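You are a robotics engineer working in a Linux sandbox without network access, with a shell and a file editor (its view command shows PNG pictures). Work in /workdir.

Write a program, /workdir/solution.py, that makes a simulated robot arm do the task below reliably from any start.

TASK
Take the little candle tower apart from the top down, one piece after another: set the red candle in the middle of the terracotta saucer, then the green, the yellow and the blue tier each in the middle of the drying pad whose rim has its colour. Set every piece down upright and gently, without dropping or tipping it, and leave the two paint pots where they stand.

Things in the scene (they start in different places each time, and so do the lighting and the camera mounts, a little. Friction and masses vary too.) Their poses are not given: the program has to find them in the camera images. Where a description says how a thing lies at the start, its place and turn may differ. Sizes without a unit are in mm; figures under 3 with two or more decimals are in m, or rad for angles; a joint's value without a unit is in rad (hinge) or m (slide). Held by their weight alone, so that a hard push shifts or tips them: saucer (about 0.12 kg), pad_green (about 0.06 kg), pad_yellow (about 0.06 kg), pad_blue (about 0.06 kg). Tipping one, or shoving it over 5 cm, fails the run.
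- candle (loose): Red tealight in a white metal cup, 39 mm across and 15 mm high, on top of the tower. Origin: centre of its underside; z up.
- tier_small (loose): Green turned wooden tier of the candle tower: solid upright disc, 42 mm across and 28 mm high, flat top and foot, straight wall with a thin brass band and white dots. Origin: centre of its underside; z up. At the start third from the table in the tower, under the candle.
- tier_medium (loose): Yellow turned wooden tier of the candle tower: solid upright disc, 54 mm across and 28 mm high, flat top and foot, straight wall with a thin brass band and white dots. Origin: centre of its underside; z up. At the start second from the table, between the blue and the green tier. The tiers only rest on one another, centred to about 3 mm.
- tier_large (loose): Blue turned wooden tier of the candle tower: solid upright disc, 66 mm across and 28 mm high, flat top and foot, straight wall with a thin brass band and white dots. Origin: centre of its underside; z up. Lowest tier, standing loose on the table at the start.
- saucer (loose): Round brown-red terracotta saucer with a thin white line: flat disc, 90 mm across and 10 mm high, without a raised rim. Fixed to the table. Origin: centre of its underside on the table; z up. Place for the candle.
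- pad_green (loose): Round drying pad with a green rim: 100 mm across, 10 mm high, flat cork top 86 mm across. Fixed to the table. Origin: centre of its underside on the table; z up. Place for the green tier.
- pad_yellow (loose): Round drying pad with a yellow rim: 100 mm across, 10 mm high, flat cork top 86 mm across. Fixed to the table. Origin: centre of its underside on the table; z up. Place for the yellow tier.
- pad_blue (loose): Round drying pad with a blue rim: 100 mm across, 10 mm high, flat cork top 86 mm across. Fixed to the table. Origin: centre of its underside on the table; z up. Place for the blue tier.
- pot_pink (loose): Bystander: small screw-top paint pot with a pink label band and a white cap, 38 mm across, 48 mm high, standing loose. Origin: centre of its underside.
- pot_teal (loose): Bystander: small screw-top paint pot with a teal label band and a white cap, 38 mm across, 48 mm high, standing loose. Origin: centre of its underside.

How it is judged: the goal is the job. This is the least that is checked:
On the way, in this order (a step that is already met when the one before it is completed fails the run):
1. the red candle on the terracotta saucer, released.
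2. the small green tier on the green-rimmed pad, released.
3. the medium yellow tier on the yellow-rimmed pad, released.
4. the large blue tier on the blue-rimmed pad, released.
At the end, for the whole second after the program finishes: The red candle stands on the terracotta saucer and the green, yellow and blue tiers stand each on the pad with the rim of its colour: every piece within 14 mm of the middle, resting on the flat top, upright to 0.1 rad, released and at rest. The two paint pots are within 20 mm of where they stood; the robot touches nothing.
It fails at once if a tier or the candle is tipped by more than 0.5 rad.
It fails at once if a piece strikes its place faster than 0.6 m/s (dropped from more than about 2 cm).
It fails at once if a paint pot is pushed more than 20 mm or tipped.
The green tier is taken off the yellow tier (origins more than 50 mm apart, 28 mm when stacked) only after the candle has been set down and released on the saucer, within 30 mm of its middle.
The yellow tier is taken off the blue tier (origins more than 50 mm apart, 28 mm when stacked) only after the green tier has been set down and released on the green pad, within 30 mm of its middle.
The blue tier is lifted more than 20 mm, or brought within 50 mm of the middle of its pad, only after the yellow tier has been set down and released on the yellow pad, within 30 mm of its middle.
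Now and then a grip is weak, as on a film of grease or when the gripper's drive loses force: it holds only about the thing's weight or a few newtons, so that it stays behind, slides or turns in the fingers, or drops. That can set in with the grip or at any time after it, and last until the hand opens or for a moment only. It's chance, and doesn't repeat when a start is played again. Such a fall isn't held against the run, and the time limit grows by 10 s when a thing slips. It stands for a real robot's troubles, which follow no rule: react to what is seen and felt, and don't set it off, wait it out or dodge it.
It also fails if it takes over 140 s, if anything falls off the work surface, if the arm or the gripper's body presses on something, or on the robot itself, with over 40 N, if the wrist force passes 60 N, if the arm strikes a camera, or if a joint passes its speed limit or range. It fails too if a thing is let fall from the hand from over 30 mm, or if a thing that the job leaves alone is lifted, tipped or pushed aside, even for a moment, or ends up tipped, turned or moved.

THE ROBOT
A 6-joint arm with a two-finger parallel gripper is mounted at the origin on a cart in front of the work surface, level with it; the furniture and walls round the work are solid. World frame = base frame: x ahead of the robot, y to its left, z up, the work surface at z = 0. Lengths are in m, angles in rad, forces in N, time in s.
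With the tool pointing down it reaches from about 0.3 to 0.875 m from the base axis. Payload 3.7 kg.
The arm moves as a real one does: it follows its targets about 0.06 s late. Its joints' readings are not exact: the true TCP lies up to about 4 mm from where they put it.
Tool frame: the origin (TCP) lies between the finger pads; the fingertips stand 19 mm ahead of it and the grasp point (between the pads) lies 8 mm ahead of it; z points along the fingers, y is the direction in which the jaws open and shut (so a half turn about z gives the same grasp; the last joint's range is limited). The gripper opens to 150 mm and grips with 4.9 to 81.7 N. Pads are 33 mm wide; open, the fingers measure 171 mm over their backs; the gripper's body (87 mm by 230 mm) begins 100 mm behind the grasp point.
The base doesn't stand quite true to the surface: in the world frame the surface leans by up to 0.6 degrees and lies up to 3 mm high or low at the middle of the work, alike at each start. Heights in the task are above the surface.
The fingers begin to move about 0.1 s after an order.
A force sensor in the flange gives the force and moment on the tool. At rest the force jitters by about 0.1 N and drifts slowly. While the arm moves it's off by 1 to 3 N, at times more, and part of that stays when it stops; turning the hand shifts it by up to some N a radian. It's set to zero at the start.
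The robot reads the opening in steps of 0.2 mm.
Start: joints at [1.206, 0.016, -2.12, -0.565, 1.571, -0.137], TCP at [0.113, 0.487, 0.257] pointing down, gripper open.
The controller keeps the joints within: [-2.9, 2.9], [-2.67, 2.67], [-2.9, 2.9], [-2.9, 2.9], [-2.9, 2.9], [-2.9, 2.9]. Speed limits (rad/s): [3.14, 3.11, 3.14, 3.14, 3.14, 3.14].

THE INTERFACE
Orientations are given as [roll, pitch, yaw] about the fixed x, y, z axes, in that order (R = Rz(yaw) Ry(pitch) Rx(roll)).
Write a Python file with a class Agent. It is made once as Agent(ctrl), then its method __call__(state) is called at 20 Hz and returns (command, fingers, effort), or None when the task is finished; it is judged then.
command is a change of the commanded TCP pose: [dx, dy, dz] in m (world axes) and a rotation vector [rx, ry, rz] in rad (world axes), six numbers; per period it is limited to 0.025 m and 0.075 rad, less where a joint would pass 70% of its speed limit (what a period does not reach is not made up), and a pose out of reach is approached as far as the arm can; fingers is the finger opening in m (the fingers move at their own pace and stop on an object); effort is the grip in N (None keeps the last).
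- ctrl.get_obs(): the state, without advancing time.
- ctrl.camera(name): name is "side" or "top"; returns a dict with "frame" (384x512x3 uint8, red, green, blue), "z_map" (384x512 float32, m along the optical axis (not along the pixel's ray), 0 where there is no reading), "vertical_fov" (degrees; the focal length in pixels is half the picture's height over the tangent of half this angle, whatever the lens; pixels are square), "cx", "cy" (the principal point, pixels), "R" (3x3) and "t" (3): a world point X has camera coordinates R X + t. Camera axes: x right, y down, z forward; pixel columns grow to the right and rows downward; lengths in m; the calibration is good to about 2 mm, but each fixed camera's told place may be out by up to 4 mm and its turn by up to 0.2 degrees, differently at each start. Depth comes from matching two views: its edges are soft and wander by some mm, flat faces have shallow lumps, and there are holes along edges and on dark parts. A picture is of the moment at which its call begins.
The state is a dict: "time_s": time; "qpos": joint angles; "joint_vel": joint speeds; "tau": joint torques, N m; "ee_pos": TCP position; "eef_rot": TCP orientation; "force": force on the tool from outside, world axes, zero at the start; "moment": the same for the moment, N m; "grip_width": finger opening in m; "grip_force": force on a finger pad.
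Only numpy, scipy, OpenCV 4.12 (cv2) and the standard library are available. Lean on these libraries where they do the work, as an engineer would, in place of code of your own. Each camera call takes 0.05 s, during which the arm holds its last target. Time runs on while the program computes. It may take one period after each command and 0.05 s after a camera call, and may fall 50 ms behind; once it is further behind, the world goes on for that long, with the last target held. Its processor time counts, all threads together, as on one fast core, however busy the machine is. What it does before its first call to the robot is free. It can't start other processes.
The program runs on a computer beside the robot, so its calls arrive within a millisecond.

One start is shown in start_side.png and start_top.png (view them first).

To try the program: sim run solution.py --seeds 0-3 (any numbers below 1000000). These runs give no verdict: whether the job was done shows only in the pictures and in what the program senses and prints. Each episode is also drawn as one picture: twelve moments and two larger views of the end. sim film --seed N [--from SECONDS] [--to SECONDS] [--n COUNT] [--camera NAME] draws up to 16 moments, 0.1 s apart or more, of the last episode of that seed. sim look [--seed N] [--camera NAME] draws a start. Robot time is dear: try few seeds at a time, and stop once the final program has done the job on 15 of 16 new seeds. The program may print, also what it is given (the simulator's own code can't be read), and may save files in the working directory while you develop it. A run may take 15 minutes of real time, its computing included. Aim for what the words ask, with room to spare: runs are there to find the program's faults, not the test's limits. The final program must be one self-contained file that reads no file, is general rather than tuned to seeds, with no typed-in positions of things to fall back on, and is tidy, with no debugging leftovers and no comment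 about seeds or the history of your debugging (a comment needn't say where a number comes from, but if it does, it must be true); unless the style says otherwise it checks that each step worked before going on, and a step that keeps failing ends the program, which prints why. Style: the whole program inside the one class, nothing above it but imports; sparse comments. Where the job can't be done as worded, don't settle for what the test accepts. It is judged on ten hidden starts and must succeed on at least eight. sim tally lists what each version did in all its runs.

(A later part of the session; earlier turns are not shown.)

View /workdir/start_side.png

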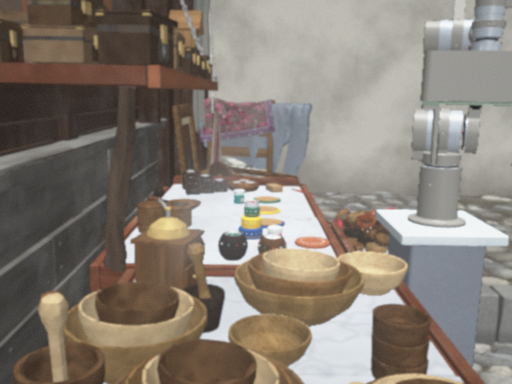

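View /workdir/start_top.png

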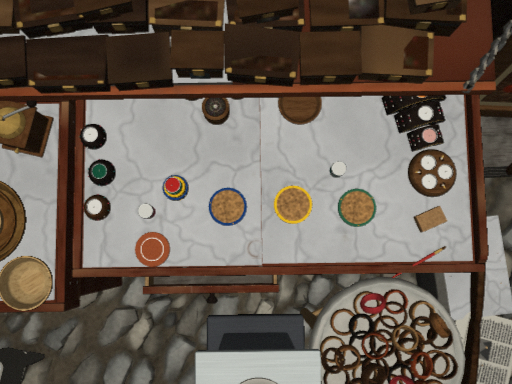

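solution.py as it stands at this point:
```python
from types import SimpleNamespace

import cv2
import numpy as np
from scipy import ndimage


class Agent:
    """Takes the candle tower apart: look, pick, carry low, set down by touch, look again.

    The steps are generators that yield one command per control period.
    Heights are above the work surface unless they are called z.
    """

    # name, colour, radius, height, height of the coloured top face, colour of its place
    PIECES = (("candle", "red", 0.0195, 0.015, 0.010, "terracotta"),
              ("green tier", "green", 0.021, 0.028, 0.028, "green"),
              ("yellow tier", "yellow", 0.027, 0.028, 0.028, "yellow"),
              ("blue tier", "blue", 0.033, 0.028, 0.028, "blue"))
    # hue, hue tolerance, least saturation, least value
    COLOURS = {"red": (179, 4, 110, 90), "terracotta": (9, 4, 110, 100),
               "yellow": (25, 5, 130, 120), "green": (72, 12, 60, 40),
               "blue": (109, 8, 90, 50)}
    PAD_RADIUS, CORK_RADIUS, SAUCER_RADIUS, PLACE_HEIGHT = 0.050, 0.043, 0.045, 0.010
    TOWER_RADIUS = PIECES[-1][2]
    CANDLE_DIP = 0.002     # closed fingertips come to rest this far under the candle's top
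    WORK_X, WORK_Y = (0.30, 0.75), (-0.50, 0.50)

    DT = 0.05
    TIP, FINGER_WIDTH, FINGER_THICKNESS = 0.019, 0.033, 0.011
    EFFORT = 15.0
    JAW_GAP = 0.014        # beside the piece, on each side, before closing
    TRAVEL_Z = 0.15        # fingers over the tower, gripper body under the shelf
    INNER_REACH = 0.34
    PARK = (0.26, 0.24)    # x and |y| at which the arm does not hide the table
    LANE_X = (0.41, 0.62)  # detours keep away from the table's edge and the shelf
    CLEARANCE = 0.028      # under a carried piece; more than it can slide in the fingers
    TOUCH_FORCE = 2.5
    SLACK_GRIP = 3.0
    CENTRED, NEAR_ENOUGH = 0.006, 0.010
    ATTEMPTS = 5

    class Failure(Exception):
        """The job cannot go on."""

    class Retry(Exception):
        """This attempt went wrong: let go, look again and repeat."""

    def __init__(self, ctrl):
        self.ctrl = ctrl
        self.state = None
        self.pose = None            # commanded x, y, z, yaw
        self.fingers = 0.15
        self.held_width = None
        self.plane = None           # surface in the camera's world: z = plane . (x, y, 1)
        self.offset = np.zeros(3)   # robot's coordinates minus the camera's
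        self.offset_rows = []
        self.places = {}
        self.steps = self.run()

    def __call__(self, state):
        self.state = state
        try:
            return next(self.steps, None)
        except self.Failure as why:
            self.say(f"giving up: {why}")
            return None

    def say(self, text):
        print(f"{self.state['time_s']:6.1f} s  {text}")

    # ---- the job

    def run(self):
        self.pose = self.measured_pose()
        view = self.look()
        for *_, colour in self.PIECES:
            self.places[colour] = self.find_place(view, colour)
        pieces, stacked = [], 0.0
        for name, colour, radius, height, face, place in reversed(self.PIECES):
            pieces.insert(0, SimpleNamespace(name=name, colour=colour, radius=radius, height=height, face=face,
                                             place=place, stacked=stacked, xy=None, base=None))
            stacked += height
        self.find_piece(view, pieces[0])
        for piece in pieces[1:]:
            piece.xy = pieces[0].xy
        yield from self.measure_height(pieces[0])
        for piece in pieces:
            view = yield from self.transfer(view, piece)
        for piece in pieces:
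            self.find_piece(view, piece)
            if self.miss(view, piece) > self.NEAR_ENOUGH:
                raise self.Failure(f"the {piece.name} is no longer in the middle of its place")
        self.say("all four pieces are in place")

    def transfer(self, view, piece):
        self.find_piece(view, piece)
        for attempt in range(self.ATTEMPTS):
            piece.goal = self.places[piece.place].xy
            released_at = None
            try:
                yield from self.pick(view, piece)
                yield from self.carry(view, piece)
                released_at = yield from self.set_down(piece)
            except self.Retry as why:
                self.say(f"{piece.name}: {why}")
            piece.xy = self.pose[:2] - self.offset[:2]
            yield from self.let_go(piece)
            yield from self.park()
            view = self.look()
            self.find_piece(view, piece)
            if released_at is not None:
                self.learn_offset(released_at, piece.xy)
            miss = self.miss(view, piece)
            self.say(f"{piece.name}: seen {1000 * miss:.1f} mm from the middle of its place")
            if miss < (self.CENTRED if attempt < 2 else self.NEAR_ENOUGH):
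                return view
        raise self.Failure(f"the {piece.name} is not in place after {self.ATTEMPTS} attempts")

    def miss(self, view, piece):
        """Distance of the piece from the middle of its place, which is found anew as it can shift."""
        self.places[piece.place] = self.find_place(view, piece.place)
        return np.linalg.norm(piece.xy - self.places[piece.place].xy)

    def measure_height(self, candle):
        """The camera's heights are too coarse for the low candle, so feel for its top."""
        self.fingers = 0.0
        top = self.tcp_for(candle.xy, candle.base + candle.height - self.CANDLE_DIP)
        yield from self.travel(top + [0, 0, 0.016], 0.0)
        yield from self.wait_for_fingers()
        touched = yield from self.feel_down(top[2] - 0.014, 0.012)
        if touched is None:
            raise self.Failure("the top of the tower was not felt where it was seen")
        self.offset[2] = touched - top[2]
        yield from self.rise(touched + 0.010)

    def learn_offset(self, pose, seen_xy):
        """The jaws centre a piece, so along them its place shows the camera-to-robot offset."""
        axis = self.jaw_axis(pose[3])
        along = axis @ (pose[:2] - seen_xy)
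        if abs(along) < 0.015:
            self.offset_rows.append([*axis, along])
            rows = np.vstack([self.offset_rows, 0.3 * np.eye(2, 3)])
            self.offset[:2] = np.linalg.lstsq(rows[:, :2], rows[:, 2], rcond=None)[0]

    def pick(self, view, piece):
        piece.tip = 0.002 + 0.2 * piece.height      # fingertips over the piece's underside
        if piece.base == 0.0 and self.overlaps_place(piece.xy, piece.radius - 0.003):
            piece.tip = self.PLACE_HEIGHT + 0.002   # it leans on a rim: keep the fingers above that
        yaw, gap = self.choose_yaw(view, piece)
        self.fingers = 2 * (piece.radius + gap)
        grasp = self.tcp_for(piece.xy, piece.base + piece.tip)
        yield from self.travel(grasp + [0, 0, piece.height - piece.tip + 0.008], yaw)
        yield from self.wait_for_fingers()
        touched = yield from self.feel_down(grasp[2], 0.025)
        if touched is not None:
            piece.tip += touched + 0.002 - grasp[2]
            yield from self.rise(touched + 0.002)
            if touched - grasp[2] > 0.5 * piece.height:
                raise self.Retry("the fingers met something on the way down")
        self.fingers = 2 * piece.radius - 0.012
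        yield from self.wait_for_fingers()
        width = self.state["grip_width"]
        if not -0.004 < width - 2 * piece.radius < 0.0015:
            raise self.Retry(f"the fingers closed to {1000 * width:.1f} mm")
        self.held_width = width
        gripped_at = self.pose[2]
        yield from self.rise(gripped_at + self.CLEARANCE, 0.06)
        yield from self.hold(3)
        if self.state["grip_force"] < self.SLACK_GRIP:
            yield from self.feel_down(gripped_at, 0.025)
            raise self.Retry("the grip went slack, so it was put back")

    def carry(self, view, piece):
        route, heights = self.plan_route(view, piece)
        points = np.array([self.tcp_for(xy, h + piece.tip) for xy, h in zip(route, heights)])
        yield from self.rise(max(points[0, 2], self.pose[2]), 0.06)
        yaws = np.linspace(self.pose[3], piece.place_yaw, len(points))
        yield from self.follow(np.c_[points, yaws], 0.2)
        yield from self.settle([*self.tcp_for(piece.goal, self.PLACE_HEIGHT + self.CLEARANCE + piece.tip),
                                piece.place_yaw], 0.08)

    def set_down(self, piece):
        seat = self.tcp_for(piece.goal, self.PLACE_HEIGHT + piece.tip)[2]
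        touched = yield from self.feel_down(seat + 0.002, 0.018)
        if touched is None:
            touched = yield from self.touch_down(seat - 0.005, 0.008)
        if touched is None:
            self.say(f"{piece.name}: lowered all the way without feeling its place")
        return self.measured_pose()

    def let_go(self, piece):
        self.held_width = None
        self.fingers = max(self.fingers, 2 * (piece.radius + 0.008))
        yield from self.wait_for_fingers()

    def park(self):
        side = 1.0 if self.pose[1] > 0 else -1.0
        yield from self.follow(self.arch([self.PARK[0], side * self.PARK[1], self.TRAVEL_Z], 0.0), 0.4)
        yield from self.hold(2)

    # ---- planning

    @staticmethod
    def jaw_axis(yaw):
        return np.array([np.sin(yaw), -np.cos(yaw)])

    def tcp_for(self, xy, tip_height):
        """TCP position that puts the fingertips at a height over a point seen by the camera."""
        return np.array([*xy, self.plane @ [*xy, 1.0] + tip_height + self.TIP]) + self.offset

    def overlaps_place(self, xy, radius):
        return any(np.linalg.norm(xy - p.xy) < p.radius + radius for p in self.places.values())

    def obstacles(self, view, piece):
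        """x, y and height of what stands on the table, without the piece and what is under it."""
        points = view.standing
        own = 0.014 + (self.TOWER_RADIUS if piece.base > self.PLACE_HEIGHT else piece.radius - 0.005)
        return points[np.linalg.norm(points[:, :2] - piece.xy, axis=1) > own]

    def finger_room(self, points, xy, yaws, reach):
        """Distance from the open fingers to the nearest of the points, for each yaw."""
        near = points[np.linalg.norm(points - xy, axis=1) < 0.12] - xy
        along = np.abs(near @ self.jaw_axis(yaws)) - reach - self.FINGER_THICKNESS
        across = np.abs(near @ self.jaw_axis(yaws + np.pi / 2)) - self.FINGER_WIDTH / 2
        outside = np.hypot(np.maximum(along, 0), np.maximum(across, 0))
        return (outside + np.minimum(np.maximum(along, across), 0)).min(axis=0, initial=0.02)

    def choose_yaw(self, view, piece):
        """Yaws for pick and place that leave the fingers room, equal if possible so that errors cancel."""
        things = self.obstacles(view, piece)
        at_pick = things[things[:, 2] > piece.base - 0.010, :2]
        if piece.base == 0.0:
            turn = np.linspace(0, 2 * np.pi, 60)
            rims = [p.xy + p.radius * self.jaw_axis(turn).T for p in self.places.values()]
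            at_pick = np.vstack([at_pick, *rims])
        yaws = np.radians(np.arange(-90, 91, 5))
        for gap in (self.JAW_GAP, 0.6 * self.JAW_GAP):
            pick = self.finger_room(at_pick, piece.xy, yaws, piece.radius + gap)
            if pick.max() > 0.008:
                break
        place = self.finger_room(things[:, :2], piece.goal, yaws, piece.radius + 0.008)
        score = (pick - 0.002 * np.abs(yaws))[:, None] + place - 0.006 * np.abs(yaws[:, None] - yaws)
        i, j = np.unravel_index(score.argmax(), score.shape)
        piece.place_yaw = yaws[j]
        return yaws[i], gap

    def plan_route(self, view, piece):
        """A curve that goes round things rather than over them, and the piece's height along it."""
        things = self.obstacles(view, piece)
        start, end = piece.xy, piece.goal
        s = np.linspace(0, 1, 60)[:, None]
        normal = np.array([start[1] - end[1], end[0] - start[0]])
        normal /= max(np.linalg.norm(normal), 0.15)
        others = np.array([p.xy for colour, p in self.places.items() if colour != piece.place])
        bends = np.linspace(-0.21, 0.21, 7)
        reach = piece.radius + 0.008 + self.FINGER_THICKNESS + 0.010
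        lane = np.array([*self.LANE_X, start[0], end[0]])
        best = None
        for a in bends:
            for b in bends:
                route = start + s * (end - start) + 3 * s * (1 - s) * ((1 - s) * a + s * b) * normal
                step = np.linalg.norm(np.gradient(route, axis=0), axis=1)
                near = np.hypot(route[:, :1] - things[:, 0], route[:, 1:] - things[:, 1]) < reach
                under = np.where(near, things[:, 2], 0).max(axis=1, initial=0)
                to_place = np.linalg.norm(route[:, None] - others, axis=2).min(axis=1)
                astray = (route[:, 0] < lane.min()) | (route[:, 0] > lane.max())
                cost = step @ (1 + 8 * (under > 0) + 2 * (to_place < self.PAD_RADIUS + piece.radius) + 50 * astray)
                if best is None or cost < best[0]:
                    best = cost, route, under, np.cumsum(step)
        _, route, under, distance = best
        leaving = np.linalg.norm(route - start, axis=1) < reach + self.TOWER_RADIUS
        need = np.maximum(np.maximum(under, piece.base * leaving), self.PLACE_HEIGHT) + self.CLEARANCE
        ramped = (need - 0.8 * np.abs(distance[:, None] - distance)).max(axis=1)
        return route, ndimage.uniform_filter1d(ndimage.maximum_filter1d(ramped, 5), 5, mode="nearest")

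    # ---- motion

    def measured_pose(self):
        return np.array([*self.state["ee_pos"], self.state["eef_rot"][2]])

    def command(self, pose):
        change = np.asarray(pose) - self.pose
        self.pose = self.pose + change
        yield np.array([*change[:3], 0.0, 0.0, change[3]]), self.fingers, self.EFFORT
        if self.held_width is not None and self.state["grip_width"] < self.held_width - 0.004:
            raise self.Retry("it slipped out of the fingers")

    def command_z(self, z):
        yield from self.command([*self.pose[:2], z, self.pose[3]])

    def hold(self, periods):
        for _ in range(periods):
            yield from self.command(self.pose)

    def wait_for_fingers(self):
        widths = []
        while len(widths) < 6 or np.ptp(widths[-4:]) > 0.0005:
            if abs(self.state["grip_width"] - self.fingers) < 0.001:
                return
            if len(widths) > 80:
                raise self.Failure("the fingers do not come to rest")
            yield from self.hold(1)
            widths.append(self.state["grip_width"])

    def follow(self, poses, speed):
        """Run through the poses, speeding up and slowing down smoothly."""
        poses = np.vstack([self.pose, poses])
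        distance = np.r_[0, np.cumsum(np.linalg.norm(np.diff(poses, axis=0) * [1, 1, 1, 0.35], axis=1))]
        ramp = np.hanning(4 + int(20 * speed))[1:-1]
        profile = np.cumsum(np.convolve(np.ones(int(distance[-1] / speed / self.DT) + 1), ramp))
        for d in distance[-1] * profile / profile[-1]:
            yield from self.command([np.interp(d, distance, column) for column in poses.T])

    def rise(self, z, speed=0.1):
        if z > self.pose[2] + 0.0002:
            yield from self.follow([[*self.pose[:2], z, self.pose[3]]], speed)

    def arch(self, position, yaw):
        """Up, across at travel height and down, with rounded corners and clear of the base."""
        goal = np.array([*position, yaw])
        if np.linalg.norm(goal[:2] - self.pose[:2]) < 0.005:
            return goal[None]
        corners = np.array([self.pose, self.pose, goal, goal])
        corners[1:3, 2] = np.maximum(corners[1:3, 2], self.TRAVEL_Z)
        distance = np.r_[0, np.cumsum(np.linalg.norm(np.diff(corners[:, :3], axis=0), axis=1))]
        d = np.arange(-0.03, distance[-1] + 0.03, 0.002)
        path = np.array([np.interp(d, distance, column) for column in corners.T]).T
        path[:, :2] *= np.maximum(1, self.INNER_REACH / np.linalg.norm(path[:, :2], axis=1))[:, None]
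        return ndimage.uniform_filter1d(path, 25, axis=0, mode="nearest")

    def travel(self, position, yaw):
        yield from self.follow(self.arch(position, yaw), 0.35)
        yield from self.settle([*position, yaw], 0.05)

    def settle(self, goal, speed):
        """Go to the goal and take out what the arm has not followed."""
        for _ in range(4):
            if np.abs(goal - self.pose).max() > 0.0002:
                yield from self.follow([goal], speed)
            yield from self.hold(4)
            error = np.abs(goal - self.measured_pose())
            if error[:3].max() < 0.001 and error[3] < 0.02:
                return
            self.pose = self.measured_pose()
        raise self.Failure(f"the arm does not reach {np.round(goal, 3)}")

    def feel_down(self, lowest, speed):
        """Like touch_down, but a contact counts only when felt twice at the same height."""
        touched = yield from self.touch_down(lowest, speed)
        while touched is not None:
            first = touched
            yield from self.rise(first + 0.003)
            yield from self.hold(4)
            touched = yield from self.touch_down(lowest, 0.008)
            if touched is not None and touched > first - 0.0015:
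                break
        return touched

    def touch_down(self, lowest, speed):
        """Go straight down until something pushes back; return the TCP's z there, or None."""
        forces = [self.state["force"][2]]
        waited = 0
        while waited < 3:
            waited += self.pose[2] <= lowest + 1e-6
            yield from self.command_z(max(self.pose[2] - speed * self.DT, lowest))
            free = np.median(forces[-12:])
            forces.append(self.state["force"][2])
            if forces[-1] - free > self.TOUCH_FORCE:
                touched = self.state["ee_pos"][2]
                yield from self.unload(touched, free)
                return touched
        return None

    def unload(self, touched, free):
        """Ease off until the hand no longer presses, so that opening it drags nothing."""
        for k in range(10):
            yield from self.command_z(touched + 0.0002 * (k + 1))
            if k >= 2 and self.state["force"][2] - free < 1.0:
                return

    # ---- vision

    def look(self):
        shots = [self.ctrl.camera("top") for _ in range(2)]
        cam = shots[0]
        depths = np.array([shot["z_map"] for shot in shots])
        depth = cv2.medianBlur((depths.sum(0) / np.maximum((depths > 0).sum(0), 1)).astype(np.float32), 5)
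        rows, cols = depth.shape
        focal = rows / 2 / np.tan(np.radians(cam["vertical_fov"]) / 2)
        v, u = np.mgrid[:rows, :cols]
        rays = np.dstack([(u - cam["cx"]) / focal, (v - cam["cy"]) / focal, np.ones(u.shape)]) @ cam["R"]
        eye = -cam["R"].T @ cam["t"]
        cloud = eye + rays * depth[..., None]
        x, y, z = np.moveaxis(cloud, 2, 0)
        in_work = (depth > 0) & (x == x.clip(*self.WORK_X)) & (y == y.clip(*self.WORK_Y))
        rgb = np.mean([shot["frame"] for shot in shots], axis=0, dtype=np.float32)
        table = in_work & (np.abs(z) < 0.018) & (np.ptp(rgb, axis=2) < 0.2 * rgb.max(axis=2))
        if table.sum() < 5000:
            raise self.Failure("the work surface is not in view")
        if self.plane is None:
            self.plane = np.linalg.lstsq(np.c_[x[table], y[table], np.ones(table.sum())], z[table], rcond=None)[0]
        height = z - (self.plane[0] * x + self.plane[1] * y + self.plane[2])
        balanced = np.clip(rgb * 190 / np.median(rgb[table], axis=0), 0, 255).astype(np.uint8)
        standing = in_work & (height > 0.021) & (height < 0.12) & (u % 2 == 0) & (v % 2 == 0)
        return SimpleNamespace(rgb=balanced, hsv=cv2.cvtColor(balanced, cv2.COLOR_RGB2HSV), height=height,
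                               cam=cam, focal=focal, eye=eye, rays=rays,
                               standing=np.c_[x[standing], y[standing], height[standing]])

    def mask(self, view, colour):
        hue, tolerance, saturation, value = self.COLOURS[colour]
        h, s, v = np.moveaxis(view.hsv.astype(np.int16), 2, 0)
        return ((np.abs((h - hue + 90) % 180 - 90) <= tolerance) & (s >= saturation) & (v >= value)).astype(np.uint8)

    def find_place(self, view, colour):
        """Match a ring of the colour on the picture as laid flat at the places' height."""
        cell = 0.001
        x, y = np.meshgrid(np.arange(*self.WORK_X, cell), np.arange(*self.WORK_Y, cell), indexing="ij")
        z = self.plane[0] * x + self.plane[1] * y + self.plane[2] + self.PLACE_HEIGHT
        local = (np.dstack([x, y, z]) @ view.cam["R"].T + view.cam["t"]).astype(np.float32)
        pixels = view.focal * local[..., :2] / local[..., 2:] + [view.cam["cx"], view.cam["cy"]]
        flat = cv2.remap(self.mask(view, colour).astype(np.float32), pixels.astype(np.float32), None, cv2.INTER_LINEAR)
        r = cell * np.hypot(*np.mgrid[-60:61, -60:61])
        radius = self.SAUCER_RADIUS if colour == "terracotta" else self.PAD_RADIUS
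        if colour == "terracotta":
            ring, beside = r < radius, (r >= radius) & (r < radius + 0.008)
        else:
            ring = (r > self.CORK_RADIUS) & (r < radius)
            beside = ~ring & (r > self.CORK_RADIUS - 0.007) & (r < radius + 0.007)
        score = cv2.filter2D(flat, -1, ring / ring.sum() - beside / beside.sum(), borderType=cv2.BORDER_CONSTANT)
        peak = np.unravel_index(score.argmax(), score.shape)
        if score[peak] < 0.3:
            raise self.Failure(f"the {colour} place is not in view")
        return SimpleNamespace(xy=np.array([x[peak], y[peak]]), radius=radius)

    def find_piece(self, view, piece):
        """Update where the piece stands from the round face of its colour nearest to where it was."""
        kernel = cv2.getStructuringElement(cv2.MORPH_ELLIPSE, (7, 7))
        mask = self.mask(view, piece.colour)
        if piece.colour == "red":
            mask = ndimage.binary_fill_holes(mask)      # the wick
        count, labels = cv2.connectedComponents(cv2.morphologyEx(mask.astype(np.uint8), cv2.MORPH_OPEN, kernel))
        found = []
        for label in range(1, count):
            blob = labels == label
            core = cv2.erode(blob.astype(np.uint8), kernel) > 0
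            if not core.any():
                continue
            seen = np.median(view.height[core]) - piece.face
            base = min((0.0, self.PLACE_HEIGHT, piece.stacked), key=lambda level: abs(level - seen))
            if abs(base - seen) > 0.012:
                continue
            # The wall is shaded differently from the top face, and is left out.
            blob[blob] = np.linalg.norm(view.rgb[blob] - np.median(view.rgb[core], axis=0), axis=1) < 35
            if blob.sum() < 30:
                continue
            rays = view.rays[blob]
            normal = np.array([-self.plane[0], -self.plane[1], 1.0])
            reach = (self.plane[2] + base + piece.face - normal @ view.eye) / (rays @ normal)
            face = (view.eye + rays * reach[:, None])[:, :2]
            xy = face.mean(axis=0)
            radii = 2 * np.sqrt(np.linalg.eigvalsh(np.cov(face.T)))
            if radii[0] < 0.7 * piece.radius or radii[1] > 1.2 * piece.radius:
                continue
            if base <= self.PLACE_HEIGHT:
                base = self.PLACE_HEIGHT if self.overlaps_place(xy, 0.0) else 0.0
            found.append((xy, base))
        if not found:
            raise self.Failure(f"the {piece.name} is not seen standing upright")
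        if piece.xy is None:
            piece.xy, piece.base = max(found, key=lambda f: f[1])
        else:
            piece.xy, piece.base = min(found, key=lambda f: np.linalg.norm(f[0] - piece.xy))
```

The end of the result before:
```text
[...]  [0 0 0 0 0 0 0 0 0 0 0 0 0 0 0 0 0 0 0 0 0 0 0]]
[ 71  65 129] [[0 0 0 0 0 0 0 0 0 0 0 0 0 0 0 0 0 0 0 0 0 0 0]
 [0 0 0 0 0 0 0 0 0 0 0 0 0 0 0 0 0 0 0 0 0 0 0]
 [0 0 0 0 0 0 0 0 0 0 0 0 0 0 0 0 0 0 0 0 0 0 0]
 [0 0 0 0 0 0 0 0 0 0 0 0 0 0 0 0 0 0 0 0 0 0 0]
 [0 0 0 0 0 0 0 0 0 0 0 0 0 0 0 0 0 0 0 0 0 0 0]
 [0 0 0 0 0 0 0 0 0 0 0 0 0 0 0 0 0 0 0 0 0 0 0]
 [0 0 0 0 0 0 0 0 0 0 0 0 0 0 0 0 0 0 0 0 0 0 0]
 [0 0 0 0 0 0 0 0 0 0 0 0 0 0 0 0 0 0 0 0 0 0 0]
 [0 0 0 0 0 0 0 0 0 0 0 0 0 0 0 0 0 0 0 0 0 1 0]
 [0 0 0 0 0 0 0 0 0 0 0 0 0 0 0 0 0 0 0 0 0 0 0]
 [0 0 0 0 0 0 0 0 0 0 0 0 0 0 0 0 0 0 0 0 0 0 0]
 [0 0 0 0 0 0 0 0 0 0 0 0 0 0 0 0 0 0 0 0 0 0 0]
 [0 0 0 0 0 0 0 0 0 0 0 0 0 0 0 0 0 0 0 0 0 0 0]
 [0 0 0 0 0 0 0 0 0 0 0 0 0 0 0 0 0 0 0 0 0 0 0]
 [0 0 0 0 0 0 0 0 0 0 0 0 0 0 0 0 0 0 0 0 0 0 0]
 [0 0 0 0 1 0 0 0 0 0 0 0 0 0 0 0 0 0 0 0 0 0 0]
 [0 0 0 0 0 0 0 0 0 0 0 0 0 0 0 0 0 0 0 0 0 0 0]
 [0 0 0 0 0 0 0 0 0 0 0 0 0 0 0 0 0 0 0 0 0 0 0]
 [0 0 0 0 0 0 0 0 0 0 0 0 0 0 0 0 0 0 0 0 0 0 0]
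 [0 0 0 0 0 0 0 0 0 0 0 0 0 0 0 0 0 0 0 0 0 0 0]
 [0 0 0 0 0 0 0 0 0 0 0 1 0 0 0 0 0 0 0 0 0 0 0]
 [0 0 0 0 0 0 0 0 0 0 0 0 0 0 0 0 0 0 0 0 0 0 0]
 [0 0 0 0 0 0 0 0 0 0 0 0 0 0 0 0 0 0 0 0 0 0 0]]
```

```bash
cd /workdir; cp solution.py old.py; python3 - <<'E'
s=open('solution.py').read()
def rep(a,b):
    global s
    assert s.count(a)==1,a
    s=s.replace(a,b)
a=s.index("    # hue, hue tol");b=s.index("    PAD_RADIUS, ")
s=s[:a]+'''    # hue, hue tolerance, least chroma (low, as glare pales the top faces), least value
    COLOURS = {"red": (179, 4, 45, 90), "terracotta": (9, 4, 45, 100),
               "yellow": (25, 5, 65, 120), "green": (72, 12, 15, 40),
               "blue": (109, 8, 25, 50)}
'''+s[b:]
rep("hue, tolerance, saturation, value =","hue, tolerance, chroma, value =")
rep('''        h, s, v = np.moveaxis(view.hsv.astype(np.int16), 2, 0)
        return ((np.abs((h - hue + 90) % 180 - 90) <= tolerance) & (s >= saturation) & (v >= value)).astype(np.uint8)
''','''        h, s, v = np.moveaxis(view.hsv.astype(np.int32), 2, 0)
        right_hue = np.abs((h - hue + 90) % 180 - 90) <= tolerance
        return (right_hue & (s * v >= 255 * chroma) & (v >= value)).astype(np.uint8)
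''')
open('solution.py','w').write(s)
E
cat > rg.py <<'E'
import pickle,glob,numpy as np,cv2
from types import SimpleNamespace as NS
import solution,old
def scan(A,V,g):
    out={}
    it=iter(V);a=A(NS(camera=lambda n:next(it)[1]))
    for k in range(len(V)//2):
        v=a.look()
        if g:
            f=v.rgb.astype('f4');v.rgb=(f+g*(215-f)).astype('u1');v.hsv=cv2.cvtColor(v.rgb,cv2.COLOR_RGB2HSV)
        if k in(0,len(V)//2-1):
          for *_,c in a.PIECES:
            try:a.places[c]=a.find_place(v,c);out[k,'P'+c]=a.places[c].xy
            except a.Failure:pass
        for i,(n,c,r,h,f,p) in enumerate(a.PIECES):
            q=NS(name=n,colour=c,radius=r,height=h,face=f,stacked=.028*(3-i),xy=None)
            try:a.find_piece(v,q);out[k,c]=q.xy
            except a.Failure:pass
    return out
res={}
for f in sorted(glob.glob('d/log*')):
    V=pickle.load(open(f,'rb'))[1];o=scan(old.Agent,V,0)
    for g in(0,.3,.5):
        n=scan(solution.Agent,V,g);r=res.setdefault(g,dict(n=0,lost=[],new=[],d={}));r['n']+=len(o)
        r['lost']+=[(f[5:9],k) for k in o if k not in n];r['new']+=[(f[5:9],k,n[k].round(3)) for k in n if k not in o]
        for k in o:
            if k in n:r['d'][k[1]]=max(r['d'].get(k[1],0),round(float(np.linalg.norm(o[k]-n[k]))*1e3,1))
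for g,r in res.items():print(g,r)
E
python3 rg.py
```

```text
0 {'n': 302, 'lost': [], 'new': [('1482', (1, 'green'), array([0.502, 0.16 ]))], 'd': {'Pterracotta': 1.4, 'Pgreen': 1.0, 'Pyellow': 1.0, 'Pblue': 1.4, 'red': 0.2, 'green': 0.3, 'yellow': 0, 'blue': 0.2}}
0.3 {'n': 302, 'lost': [], 'new': [('1482', (1, 'green'), array([0.502, 0.16 ]))], 'd': {'Pterracotta': 1.0, 'Pgreen': 1.0, 'Pyellow': 1.0, 'Pblue': 1.0, 'red': 0.6, 'green': 0.7, 'yellow': 0.5, 'blue': 0.6}}
0.5 {'n': 302, 'lost': [], 'new': [], 'd': {'Pterracotta': 1.0, 'Pgreen': 1.0, 'Pyellow': 1.0, 'Pblue': 1.0, 'red': 1.0, 'green': 0.8, 'yellow': 1.0, 'blue': 1.0}}
```

```bash
cd /workdir; cat > inj2.txt <<'E'

Dev = Agent
class Agent(Dev):
    def __call__(s,st):
        if st['time_s']<12 and st['grip_force']>5: st=dict(st,grip_force=1.0)
        return super().__call__(st)
E
cat solution.py wrap.txt inj2.txt > dev.py; sim run dev.py --seeds 115 | grep -v "touch None"; cat solution.py; awk 'length>120' solution.py
```

```text
seed 115: ran (56.81 s, 0.46 s of it while the program computed)
  peaks (forces smoothed over 0.04 s; joint_speed as a share of its limit): {'wrist_N': 9.29, 'joint_speed': 0.49}
  printed:
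       0.0 s    candle [0.5019 0.1602] 0.084  off [0. 0. 0.]
       4.3 s    touch 16.6 above lowest, yaw -0.00
       5.4 s    touch 16.6 above lowest, yaw -0.00
       5.7 s    candle [0.5019 0.1602] 0.084  off [0.  0.  2.6]
       9.8 s  candle: the grip went slack, so it was put back
      11.4 s    candle [0.5002 0.1609] 0.084  off [0.  0.  2.6]
      11.4 s  candle: seen 135.2 mm from the middle of its place
      19.0 s    touch 4.2 above lowest, yaw 0.00
      20.9 s    candle [0.4915 0.027 ] 0.010  off [0.  0.  2.6]
      20.9 s  candle: seen 1.1 mm from the middle of its place
      20.9 s    green tier [0.5019 0.1595] 0.056  off [ 0.  -0.7  2.6]
      30.3 s    touch 3.7 above lowest, yaw 0.00
      31.8 s    green tier [ 0.4214 -0.263 ] 0.010  off [ 0.  -0.7  2.6]
      31.8 s  green tier: seen 3.3 mm from the middle of its place
      31.8 s    yellow tier [0.5034 0.159 ] 0.028  off [-0.  -1.6  2.6]
      40.9 s    touch 1.6 above lowest, yaw 0.00
      42.0 s    touch 1.6 above lowest, yaw 0.00
      43.9 s    yellow tier [ 0.5666 -0.2266] 0.010  off [-0.  -1.6  2.6]
      43.9 s  yellow tier: seen 0.5 mm from the middle of its place
      43.9 s    blue tier [0.5055 0.1585] 0.000  off [-0.  -1.6  2.6]
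      53.3 s    touch 4.2 above lowest, yaw 0.00
      55.2 s    blue tier [ 0.5213 -0.0959] 0.010  off [-0.  -1.6  2.6]
      55.2 s  blue tier: seen 0.3 mm from the middle of its place
      55.2 s    candle [0.4924 0.027 ] 0.010  off [-0.  -1.6  2.6]
      55.2 s    green tier [ 0.4214 -0.263 ] 0.010  off [-0.  -1.6  2.6]
      55.2 s    yellow tier [ 0.5666 -0.2266] 0.010  off [-0.  -1.6  2.6]
      55.2 s    blue tier [ 0.5213 -0.0959] 0.010  off [-0.  -1.6  2.6]
      55.2 s  all four pieces are in place
    log 1482087
seed 115 drawn, picture: /workdir/pics/film_43_115.png
1 run
from types import SimpleNamespace

import cv2
import numpy as np
from scipy import ndimage


class Agent:
    """Takes the candle tower apart: look, pick, carry low, set down by touch, look again.

    The steps are generators that yield one command per control period.
    Heights are above the work surface unless they are called z.
    """

    # name, colour, radius, height, height of the coloured top face, colour of its place
    PIECES = (("candle", "red", 0.0195, 0.015, 0.010, "terracotta"),
              ("green tier", "green", 0.021, 0.028, 0.028, "green"),
              ("yellow tier", "yellow", 0.027, 0.028, 0.028, "yellow"),
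              ("blue tier", "blue", 0.033, 0.028, 0.028, "blue"))
    # hue, hue tolerance, least chroma (low, as glare pales the top faces), least value
    COLOURS = {"red": (179, 4, 45, 90), "terracotta": (9, 4, 45, 100),
               "yellow": (25, 5, 65, 120), "green": (72, 12, 15, 40),
               "blue": (109, 8, 25, 50)}
    PAD_RADIUS, CORK_RADIUS, SAUCER_RADIUS, PLACE_HEIGHT = 0.050, 0.043, 0.045, 0.010
    TOWER_RADIUS = PIECES[-1][2]
    CANDLE_DIP = 0.002     # closed fingertips come to rest this far under the candle's top
    WORK_X, WORK_Y = (0.30, 0.75), (-0.50, 0.50)

    DT = 0.05
    TIP, FINGER_WIDTH, FINGER_THICKNESS = 0.019, 0.033, 0.011
    EFFORT = 15.0
    JAW_GAP = 0.014        # beside the piece, on each side, before closing
    TRAVEL_Z = 0.15        # fingers over the tower, gripper body under the shelf
    INNER_REACH = 0.34
    PARK = (0.26, 0.24)    # x and |y| at which the arm does not hide the table
    LANE_X = (0.41, 0.62)  # detours keep away from the table's edge and the shelf
    CLEARANCE = 0.028      # under a carried piece; more than it can slide in the fingers
    TOUCH_FORCE = 2.5
    SLACK_GRIP = 3.0
    CENTRED, NEAR_ENOUGH = 0.006, 0.010
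    ATTEMPTS = 5

    class Failure(Exception):
        """The job cannot go on."""

    class Retry(Exception):
        """This attempt went wrong: let go, look again and repeat."""

    def __init__(self, ctrl):
        self.ctrl = ctrl
        self.state = None
        self.pose = None            # commanded x, y, z, yaw
        self.fingers = 0.15
        self.held_width = None
        self.plane = None           # surface in the camera's world: z = plane . (x, y, 1)
        self.offset = np.zeros(3)   # robot's coordinates minus the camera's
        self.offset_rows = []
        self.places = {}
        self.steps = self.run()

    def __call__(self, state):
        self.state = state
        try:
            return next(self.steps, None)
        except self.Failure as why:
            self.say(f"giving up: {why}")
            return None

    def say(self, text):
        print(f"{self.state['time_s']:6.1f} s  {text}")

    # ---- the job

    def run(self):
        self.pose = self.measured_pose()
        view = self.look()
        for *_, colour in self.PIECES:
            self.places[colour] = self.find_place(view, colour)
        pieces, stacked = [], 0.0
        for name, colour, radius, height, face, place in reversed(self.PIECES):
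            pieces.insert(0, SimpleNamespace(name=name, colour=colour, radius=radius, height=height, face=face,
                                             place=place, stacked=stacked, xy=None, base=None))
            stacked += height
        self.find_piece(view, pieces[0])
        for piece in pieces[1:]:
            piece.xy = pieces[0].xy
        yield from self.measure_height(pieces[0])
        for piece in pieces:
            view = yield from self.transfer(view, piece)
        for piece in pieces:
            self.find_piece(view, piece)
            if self.miss(view, piece) > self.NEAR_ENOUGH:
                raise self.Failure(f"the {piece.name} is no longer in the middle of its place")
        self.say("all four pieces are in place")

    def transfer(self, view, piece):
        self.find_piece(view, piece)
        for attempt in range(self.ATTEMPTS):
            piece.goal = self.places[piece.place].xy
            released_at = None
            try:
                yield from self.pick(view, piece)
                yield from self.carry(view, piece)
                released_at = yield from self.set_down(piece)
            except self.Retry as why:
                self.say(f"{piece.name}: {why}")
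            piece.xy = self.pose[:2] - self.offset[:2]
            yield from self.let_go(piece)
            yield from self.park()
            view = self.look()
            self.find_piece(view, piece)
            if released_at is not None:
                self.learn_offset(released_at, piece.xy)
            miss = self.miss(view, piece)
            self.say(f"{piece.name}: seen {1000 * miss:.1f} mm from the middle of its place")
            if miss < (self.CENTRED if attempt < 2 else self.NEAR_ENOUGH):
                return view
        raise self.Failure(f"the {piece.name} is not in place after {self.ATTEMPTS} attempts")

    def miss(self, view, piece):
        """Distance of the piece from the middle of its place, which is found anew as it can shift."""
        self.places[piece.place] = self.find_place(view, piece.place)
        return np.linalg.norm(piece.xy - self.places[piece.place].xy)

    def measure_height(self, candle):
        """The camera's heights are too coarse for the low candle, so feel for its top."""
        self.fingers = 0.0
        top = self.tcp_for(candle.xy, candle.base + candle.height - self.CANDLE_DIP)
        yield from self.travel(top + [0, 0, 0.016], 0.0)
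        yield from self.wait_for_fingers()
        touched = yield from self.feel_down(top[2] - 0.014, 0.012)
        if touched is None:
            raise self.Failure("the top of the tower was not felt where it was seen")
        self.offset[2] = touched - top[2]
        yield from self.rise(touched + 0.010)

    def learn_offset(self, pose, seen_xy):
        """The jaws centre a piece, so along them its place shows the camera-to-robot offset."""
        axis = self.jaw_axis(pose[3])
        along = axis @ (pose[:2] - seen_xy)
        if abs(along) < 0.015:
            self.offset_rows.append([*axis, along])
            rows = np.vstack([self.offset_rows, 0.3 * np.eye(2, 3)])
            self.offset[:2] = np.linalg.lstsq(rows[:, :2], rows[:, 2], rcond=None)[0]

    def pick(self, view, piece):
        piece.tip = 0.002 + 0.2 * piece.height      # fingertips over the piece's underside
        if piece.base == 0.0 and self.overlaps_place(piece.xy, piece.radius - 0.003):
            piece.tip = self.PLACE_HEIGHT + 0.002   # it leans on a rim: keep the fingers above that
        yaw, gap = self.choose_yaw(view, piece)
        self.fingers = 2 * (piece.radius + gap)
        grasp = self.tcp_for(piece.xy, piece.base + piece.tip)
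        yield from self.travel(grasp + [0, 0, piece.height - piece.tip + 0.008], yaw)
        yield from self.wait_for_fingers()
        touched = yield from self.feel_down(grasp[2], 0.025)
        if touched is not None:
            piece.tip += touched + 0.002 - grasp[2]
            yield from self.rise(touched + 0.002)
            if touched - grasp[2] > 0.5 * piece.height:
                raise self.Retry("the fingers met something on the way down")
        self.fingers = 2 * piece.radius - 0.012
        yield from self.wait_for_fingers()
        width = self.state["grip_width"]
        if not -0.004 < width - 2 * piece.radius < 0.0015:
            raise self.Retry(f"the fingers closed to {1000 * width:.1f} mm")
        self.held_width = width
        gripped_at = self.pose[2]
        yield from self.rise(gripped_at + self.CLEARANCE, 0.06)
        yield from self.hold(3)
        if self.state["grip_force"] < self.SLACK_GRIP:
            yield from self.feel_down(gripped_at, 0.025)
            raise self.Retry("the grip went slack, so it was put back")

    def carry(self, view, piece):
        route, heights = self.plan_route(view, piece)
        points = np.array([self.tcp_for(xy, h + piece.tip) for xy, h in zip(route, heights)])
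        yield from self.rise(max(points[0, 2], self.pose[2]), 0.06)
        yaws = np.linspace(self.pose[3], piece.place_yaw, len(points))
        yield from self.follow(np.c_[points, yaws], 0.2)
        yield from self.settle([*self.tcp_for(piece.goal, self.PLACE_HEIGHT + self.CLEARANCE + piece.tip),
                                piece.place_yaw], 0.08)

    def set_down(self, piece):
        seat = self.tcp_for(piece.goal, self.PLACE_HEIGHT + piece.tip)[2]
        touched = yield from self.feel_down(seat + 0.002, 0.018)
        if touched is None:
            touched = yield from self.touch_down(seat - 0.005, 0.008)
        if touched is None:
            self.say(f"{piece.name}: lowered all the way without feeling its place")
        return self.measured_pose()

    def let_go(self, piece):
        self.held_width = None
        self.fingers = max(self.fingers, 2 * (piece.radius + 0.008))
        yield from self.wait_for_fingers()

    def park(self):
        side = 1.0 if self.pose[1] > 0 else -1.0
        yield from self.follow(self.arch([self.PARK[0], side * self.PARK[1], self.TRAVEL_Z], 0.0), 0.4)
        yield from self.hold(2)

    # ---- planning

    @staticmethod
    def jaw_axis(yaw):
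        return np.array([np.sin(yaw), -np.cos(yaw)])

    def tcp_for(self, xy, tip_height):
        """TCP position that puts the fingertips at a height over a point seen by the camera."""
        return np.array([*xy, self.plane @ [*xy, 1.0] + tip_height + self.TIP]) + self.offset

    def overlaps_place(self, xy, radius):
        return any(np.linalg.norm(xy - p.xy) < p.radius + radius for p in self.places.values())

    def obstacles(self, view, piece):
        """x, y and height of what stands on the table, without the piece and what is under it."""
        points = view.standing
        own = 0.014 + (self.TOWER_RADIUS if piece.base > self.PLACE_HEIGHT else piece.radius - 0.005)
        return points[np.linalg.norm(points[:, :2] - piece.xy, axis=1) > own]

    def finger_room(self, points, xy, yaws, reach):
        """Distance from the open fingers to the nearest of the points, for each yaw."""
        near = points[np.linalg.norm(points - xy, axis=1) < 0.12] - xy
        along = np.abs(near @ self.jaw_axis(yaws)) - reach - self.FINGER_THICKNESS
        across = np.abs(near @ self.jaw_axis(yaws + np.pi / 2)) - self.FINGER_WIDTH / 2
        outside = np.hypot(np.maximum(along, 0), np.maximum(across, 0))
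        return (outside + np.minimum(np.maximum(along, across), 0)).min(axis=0, initial=0.02)

    def choose_yaw(self, view, piece):
        """Yaws for pick and place that leave the fingers room, equal if possible so that errors cancel."""
        things = self.obstacles(view, piece)
        at_pick = things[things[:, 2] > piece.base - 0.010, :2]
        if piece.base == 0.0:
            turn = np.linspace(0, 2 * np.pi, 60)
            rims = [p.xy + p.radius * self.jaw_axis(turn).T for p in self.places.values()]
            at_pick = np.vstack([at_pick, *rims])
        yaws = np.radians(np.arange(-90, 91, 5))
        for gap in (self.JAW_GAP, 0.6 * self.JAW_GAP):
            pick = self.finger_room(at_pick, piece.xy, yaws, piece.radius + gap)
            if pick.max() > 0.008:
                break
        place = self.finger_room(things[:, :2], piece.goal, yaws, piece.radius + 0.008)
        score = (pick - 0.002 * np.abs(yaws))[:, None] + place - 0.006 * np.abs(yaws[:, None] - yaws)
        i, j = np.unravel_index(score.argmax(), score.shape)
        piece.place_yaw = yaws[j]
        return yaws[i], gap

    def plan_route(self, view, piece):
        """A curve that goes round things rather than over them, and the piece's height along it."""
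        things = self.obstacles(view, piece)
        start, end = piece.xy, piece.goal
        s = np.linspace(0, 1, 60)[:, None]
        normal = np.array([start[1] - end[1], end[0] - start[0]])
        normal /= max(np.linalg.norm(normal), 0.15)
        others = np.array([p.xy for colour, p in self.places.items() if colour != piece.place])
        bends = np.linspace(-0.21, 0.21, 7)
        reach = piece.radius + 0.008 + self.FINGER_THICKNESS + 0.010
        lane = np.array([*self.LANE_X, start[0], end[0]])
        best = None
        for a in bends:
            for b in bends:
                route = start + s * (end - start) + 3 * s * (1 - s) * ((1 - s) * a + s * b) * normal
                step = np.linalg.norm(np.gradient(route, axis=0), axis=1)
                near = np.hypot(route[:, :1] - things[:, 0], route[:, 1:] - things[:, 1]) < reach
                under = np.where(near, things[:, 2], 0).max(axis=1, initial=0)
                to_place = np.linalg.norm(route[:, None] - others, axis=2).min(axis=1)
                astray = (route[:, 0] < lane.min()) | (route[:, 0] > lane.max())
                cost = step @ (1 + 8 * (under > 0) + 2 * (to_place < self.PAD_RADIUS + piece.radius) + 50 * astray)
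                if best is None or cost < best[0]:
                    best = cost, route, under, np.cumsum(step)
        _, route, under, distance = best
        leaving = np.linalg.norm(route - start, axis=1) < reach + self.TOWER_RADIUS
        need = np.maximum(np.maximum(under, piece.base * leaving), self.PLACE_HEIGHT) + self.CLEARANCE
        ramped = (need - 0.8 * np.abs(distance[:, None] - distance)).max(axis=1)
        return route, ndimage.uniform_filter1d(ndimage.maximum_filter1d(ramped, 5), 5, mode="nearest")

    # ---- motion

    def measured_pose(self):
        return np.array([*self.state["ee_pos"], self.state["eef_rot"][2]])

    def command(self, pose):
        change = np.asarray(pose) - self.pose
        self.pose = self.pose + change
        yield np.array([*change[:3], 0.0, 0.0, change[3]]), self.fingers, self.EFFORT
        if self.held_width is not None and self.state["grip_width"] < self.held_width - 0.004:
            raise self.Retry("it slipped out of the fingers")

    def command_z(self, z):
        yield from self.command([*self.pose[:2], z, self.pose[3]])

    def hold(self, periods):
        for _ in range(periods):
            yield from self.command(self.pose)

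    def wait_for_fingers(self):
        widths = []
        while len(widths) < 6 or np.ptp(widths[-4:]) > 0.0005:
            if abs(self.state["grip_width"] - self.fingers) < 0.001:
                return
            if len(widths) > 80:
                raise self.Failure("the fingers do not come to rest")
            yield from self.hold(1)
            widths.append(self.state["grip_width"])

    def follow(self, poses, speed):
        """Run through the poses, speeding up and slowing down smoothly."""
        poses = np.vstack([self.pose, poses])
        distance = np.r_[0, np.cumsum(np.linalg.norm(np.diff(poses, axis=0) * [1, 1, 1, 0.35], axis=1))]
        ramp = np.hanning(4 + int(20 * speed))[1:-1]
        profile = np.cumsum(np.convolve(np.ones(int(distance[-1] / speed / self.DT) + 1), ramp))
        for d in distance[-1] * profile / profile[-1]:
            yield from self.command([np.interp(d, distance, column) for column in poses.T])

    def rise(self, z, speed=0.1):
        if z > self.pose[2] + 0.0002:
            yield from self.follow([[*self.pose[:2], z, self.pose[3]]], speed)

    def arch(self, position, yaw):
        """Up, across at travel height and down, with rounded corners and clear of the base."""
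        goal = np.array([*position, yaw])
        if np.linalg.norm(goal[:2] - self.pose[:2]) < 0.005:
            return goal[None]
        corners = np.array([self.pose, self.pose, goal, goal])
        corners[1:3, 2] = np.maximum(corners[1:3, 2], self.TRAVEL_Z)
        distance = np.r_[0, np.cumsum(np.linalg.norm(np.diff(corners[:, :3], axis=0), axis=1))]
        d = np.arange(-0.03, distance[-1] + 0.03, 0.002)
        path = np.array([np.interp(d, distance, column) for column in corners.T]).T
        path[:, :2] *= np.maximum(1, self.INNER_REACH / np.linalg.norm(path[:, :2], axis=1))[:, None]
        return ndimage.uniform_filter1d(path, 25, axis=0, mode="nearest")

    def travel(self, position, yaw):
        yield from self.follow(self.arch(position, yaw), 0.35)
        yield from self.settle([*position, yaw], 0.05)

    def settle(self, goal, speed):
        """Go to the goal and take out what the arm has not followed."""
        for _ in range(4):
            if np.abs(goal - self.pose).max() > 0.0002:
                yield from self.follow([goal], speed)
            yield from self.hold(4)
            error = np.abs(goal - self.measured_pose())
            if error[:3].max() < 0.001 and error[3] < 0.02:
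                return
            self.pose = self.measured_pose()
        raise self.Failure(f"the arm does not reach {np.round(goal, 3)}")

    def feel_down(self, lowest, speed):
        """Like touch_down, but a contact counts only when felt twice at the same height."""
        touched = yield from self.touch_down(lowest, speed)
        while touched is not None:
            first = touched
            yield from self.rise(first + 0.003)
            yield from self.hold(4)
            touched = yield from self.touch_down(lowest, 0.008)
            if touched is not None and touched > first - 0.0015:
                break
        return touched

    def touch_down(self, lowest, speed):
        """Go straight down until something pushes back; return the TCP's z there, or None."""
        forces = [self.state["force"][2]]
        waited = 0
        while waited < 3:
            waited += self.pose[2] <= lowest + 1e-6
            yield from self.command_z(max(self.pose[2] - speed * self.DT, lowest))
            free = np.median(forces[-12:])
            forces.append(self.state["force"][2])
            if forces[-1] - free > self.TOUCH_FORCE:
                touched = self.state["ee_pos"][2]
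                yield from self.unload(touched, free)
                return touched
        return None

    def unload(self, touched, free):
        """Ease off until the hand no longer presses, so that opening it drags nothing."""
        for k in range(10):
            yield from self.command_z(touched + 0.0002 * (k + 1))
            if k >= 2 and self.state["force"][2] - free < 1.0:
                return

    # ---- vision

    def look(self):
        shots = [self.ctrl.camera("top") for _ in range(2)]
        cam = shots[0]
        depths = np.array([shot["z_map"] for shot in shots])
        depth = cv2.medianBlur((depths.sum(0) / np.maximum((depths > 0).sum(0), 1)).astype(np.float32), 5)
        rows, cols = depth.shape
        focal = rows / 2 / np.tan(np.radians(cam["vertical_fov"]) / 2)
        v, u = np.mgrid[:rows, :cols]
        rays = np.dstack([(u - cam["cx"]) / focal, (v - cam["cy"]) / focal, np.ones(u.shape)]) @ cam["R"]
        eye = -cam["R"].T @ cam["t"]
        cloud = eye + rays * depth[..., None]
        x, y, z = np.moveaxis(cloud, 2, 0)
        in_work = (depth > 0) & (x == x.clip(*self.WORK_X)) & (y == y.clip(*self.WORK_Y))
        rgb = np.mean([shot["frame"] for shot in shots], axis=0, dtype=np.float32)
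        table = in_work & (np.abs(z) < 0.018) & (np.ptp(rgb, axis=2) < 0.2 * rgb.max(axis=2))
        if table.sum() < 5000:
            raise self.Failure("the work surface is not in view")
        if self.plane is None:
            self.plane = np.linalg.lstsq(np.c_[x[table], y[table], np.ones(table.sum())], z[table], rcond=None)[0]
        height = z - (self.plane[0] * x + self.plane[1] * y + self.plane[2])
        balanced = np.clip(rgb * 190 / np.median(rgb[table], axis=0), 0, 255).astype(np.uint8)
        standing = in_work & (height > 0.021) & (height < 0.12) & (u % 2 == 0) & (v % 2 == 0)
        return SimpleNamespace(rgb=balanced, hsv=cv2.cvtColor(balanced, cv2.COLOR_RGB2HSV), height=height,
                               cam=cam, focal=focal, eye=eye, rays=rays,
                               standing=np.c_[x[standing], y[standing], height[standing]])

    def mask(self, view, colour):
        hue, tolerance, chroma, value = self.COLOURS[colour]
        h, s, v = np.moveaxis(view.hsv.astype(np.int32), 2, 0)
        right_hue = np.abs((h - hue + 90) % 180 - 90) <= tolerance
        return (right_hue & (s * v >= 255 * chroma) & (v >= value)).astype(np.uint8)

    def find_place(self, view, colour):
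        """Match a ring of the colour on the picture as laid flat at the places' height."""
        cell = 0.001
        x, y = np.meshgrid(np.arange(*self.WORK_X, cell), np.arange(*self.WORK_Y, cell), indexing="ij")
        z = self.plane[0] * x + self.plane[1] * y + self.plane[2] + self.PLACE_HEIGHT
        local = (np.dstack([x, y, z]) @ view.cam["R"].T + view.cam["t"]).astype(np.float32)
        pixels = view.focal * local[..., :2] / local[..., 2:] + [view.cam["cx"], view.cam["cy"]]
        flat = cv2.remap(self.mask(view, colour).astype(np.float32), pixels.astype(np.float32), None, cv2.INTER_LINEAR)
        r = cell * np.hypot(*np.mgrid[-60:61, -60:61])
        radius = self.SAUCER_RADIUS if colour == "terracotta" else self.PAD_RADIUS
        if colour == "terracotta":
            ring, beside = r < radius, (r >= radius) & (r < radius + 0.008)
        else:
            ring = (r > self.CORK_RADIUS) & (r < radius)
            beside = ~ring & (r > self.CORK_RADIUS - 0.007) & (r < radius + 0.007)
        score = cv2.filter2D(flat, -1, ring / ring.sum() - beside / beside.sum(), borderType=cv2.BORDER_CONSTANT)
        peak = np.unravel_index(score.argmax(), score.shape)
        if score[peak] < 0.3:
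            raise self.Failure(f"the {colour} place is not in view")
        return SimpleNamespace(xy=np.array([x[peak], y[peak]]), radius=radius)

    def find_piece(self, view, piece):
        """Update where the piece stands from the round face of its colour nearest to where it was."""
        kernel = cv2.getStructuringElement(cv2.MORPH_ELLIPSE, (7, 7))
        mask = self.mask(view, piece.colour)
        if piece.colour == "red":
            mask = ndimage.binary_fill_holes(mask)      # the wick
        count, labels = cv2.connectedComponents(cv2.morphologyEx(mask.astype(np.uint8), cv2.MORPH_OPEN, kernel))
        found = []
        for label in range(1, count):
            blob = labels == label
            core = cv2.erode(blob.astype(np.uint8), kernel) > 0
            if not core.any():
                continue
            seen = np.median(view.height[core]) - piece.face
            base = min((0.0, self.PLACE_HEIGHT, piece.stacked), key=lambda level: abs(level - seen))
            if abs(base - seen) > 0.012:
                continue
            # The wall is shaded differently from the top face, and is left out.
            blob[blob] = np.linalg.norm(view.rgb[blob] - np.median(view.rgb[core], axis=0), axis=1) < 35
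            if blob.sum() < 30:
                continue
            rays = view.rays[blob]
            normal = np.array([-self.plane[0], -self.plane[1], 1.0])
            reach = (self.plane[2] + base + piece.face - normal @ view.eye) / (rays @ normal)
            face = (view.eye + rays * reach[:, None])[:, :2]
            xy = face.mean(axis=0)
            radii = 2 * np.sqrt(np.linalg.eigvalsh(np.cov(face.T)))
            if radii[0] < 0.7 * piece.radius or radii[1] > 1.2 * piece.radius:
                continue
            if base <= self.PLACE_HEIGHT:
                base = self.PLACE_HEIGHT if self.overlaps_place(xy, 0.0) else 0.0
            found.append((xy, base))
        if not found:
            raise self.Failure(f"the {piece.name} is not seen standing upright")
        if piece.xy is None:
            piece.xy, piece.base = max(found, key=lambda f: f[1])
        else:
            piece.xy, piece.base = min(found, key=lambda f: np.linalg.norm(f[0] - piece.xy))
```

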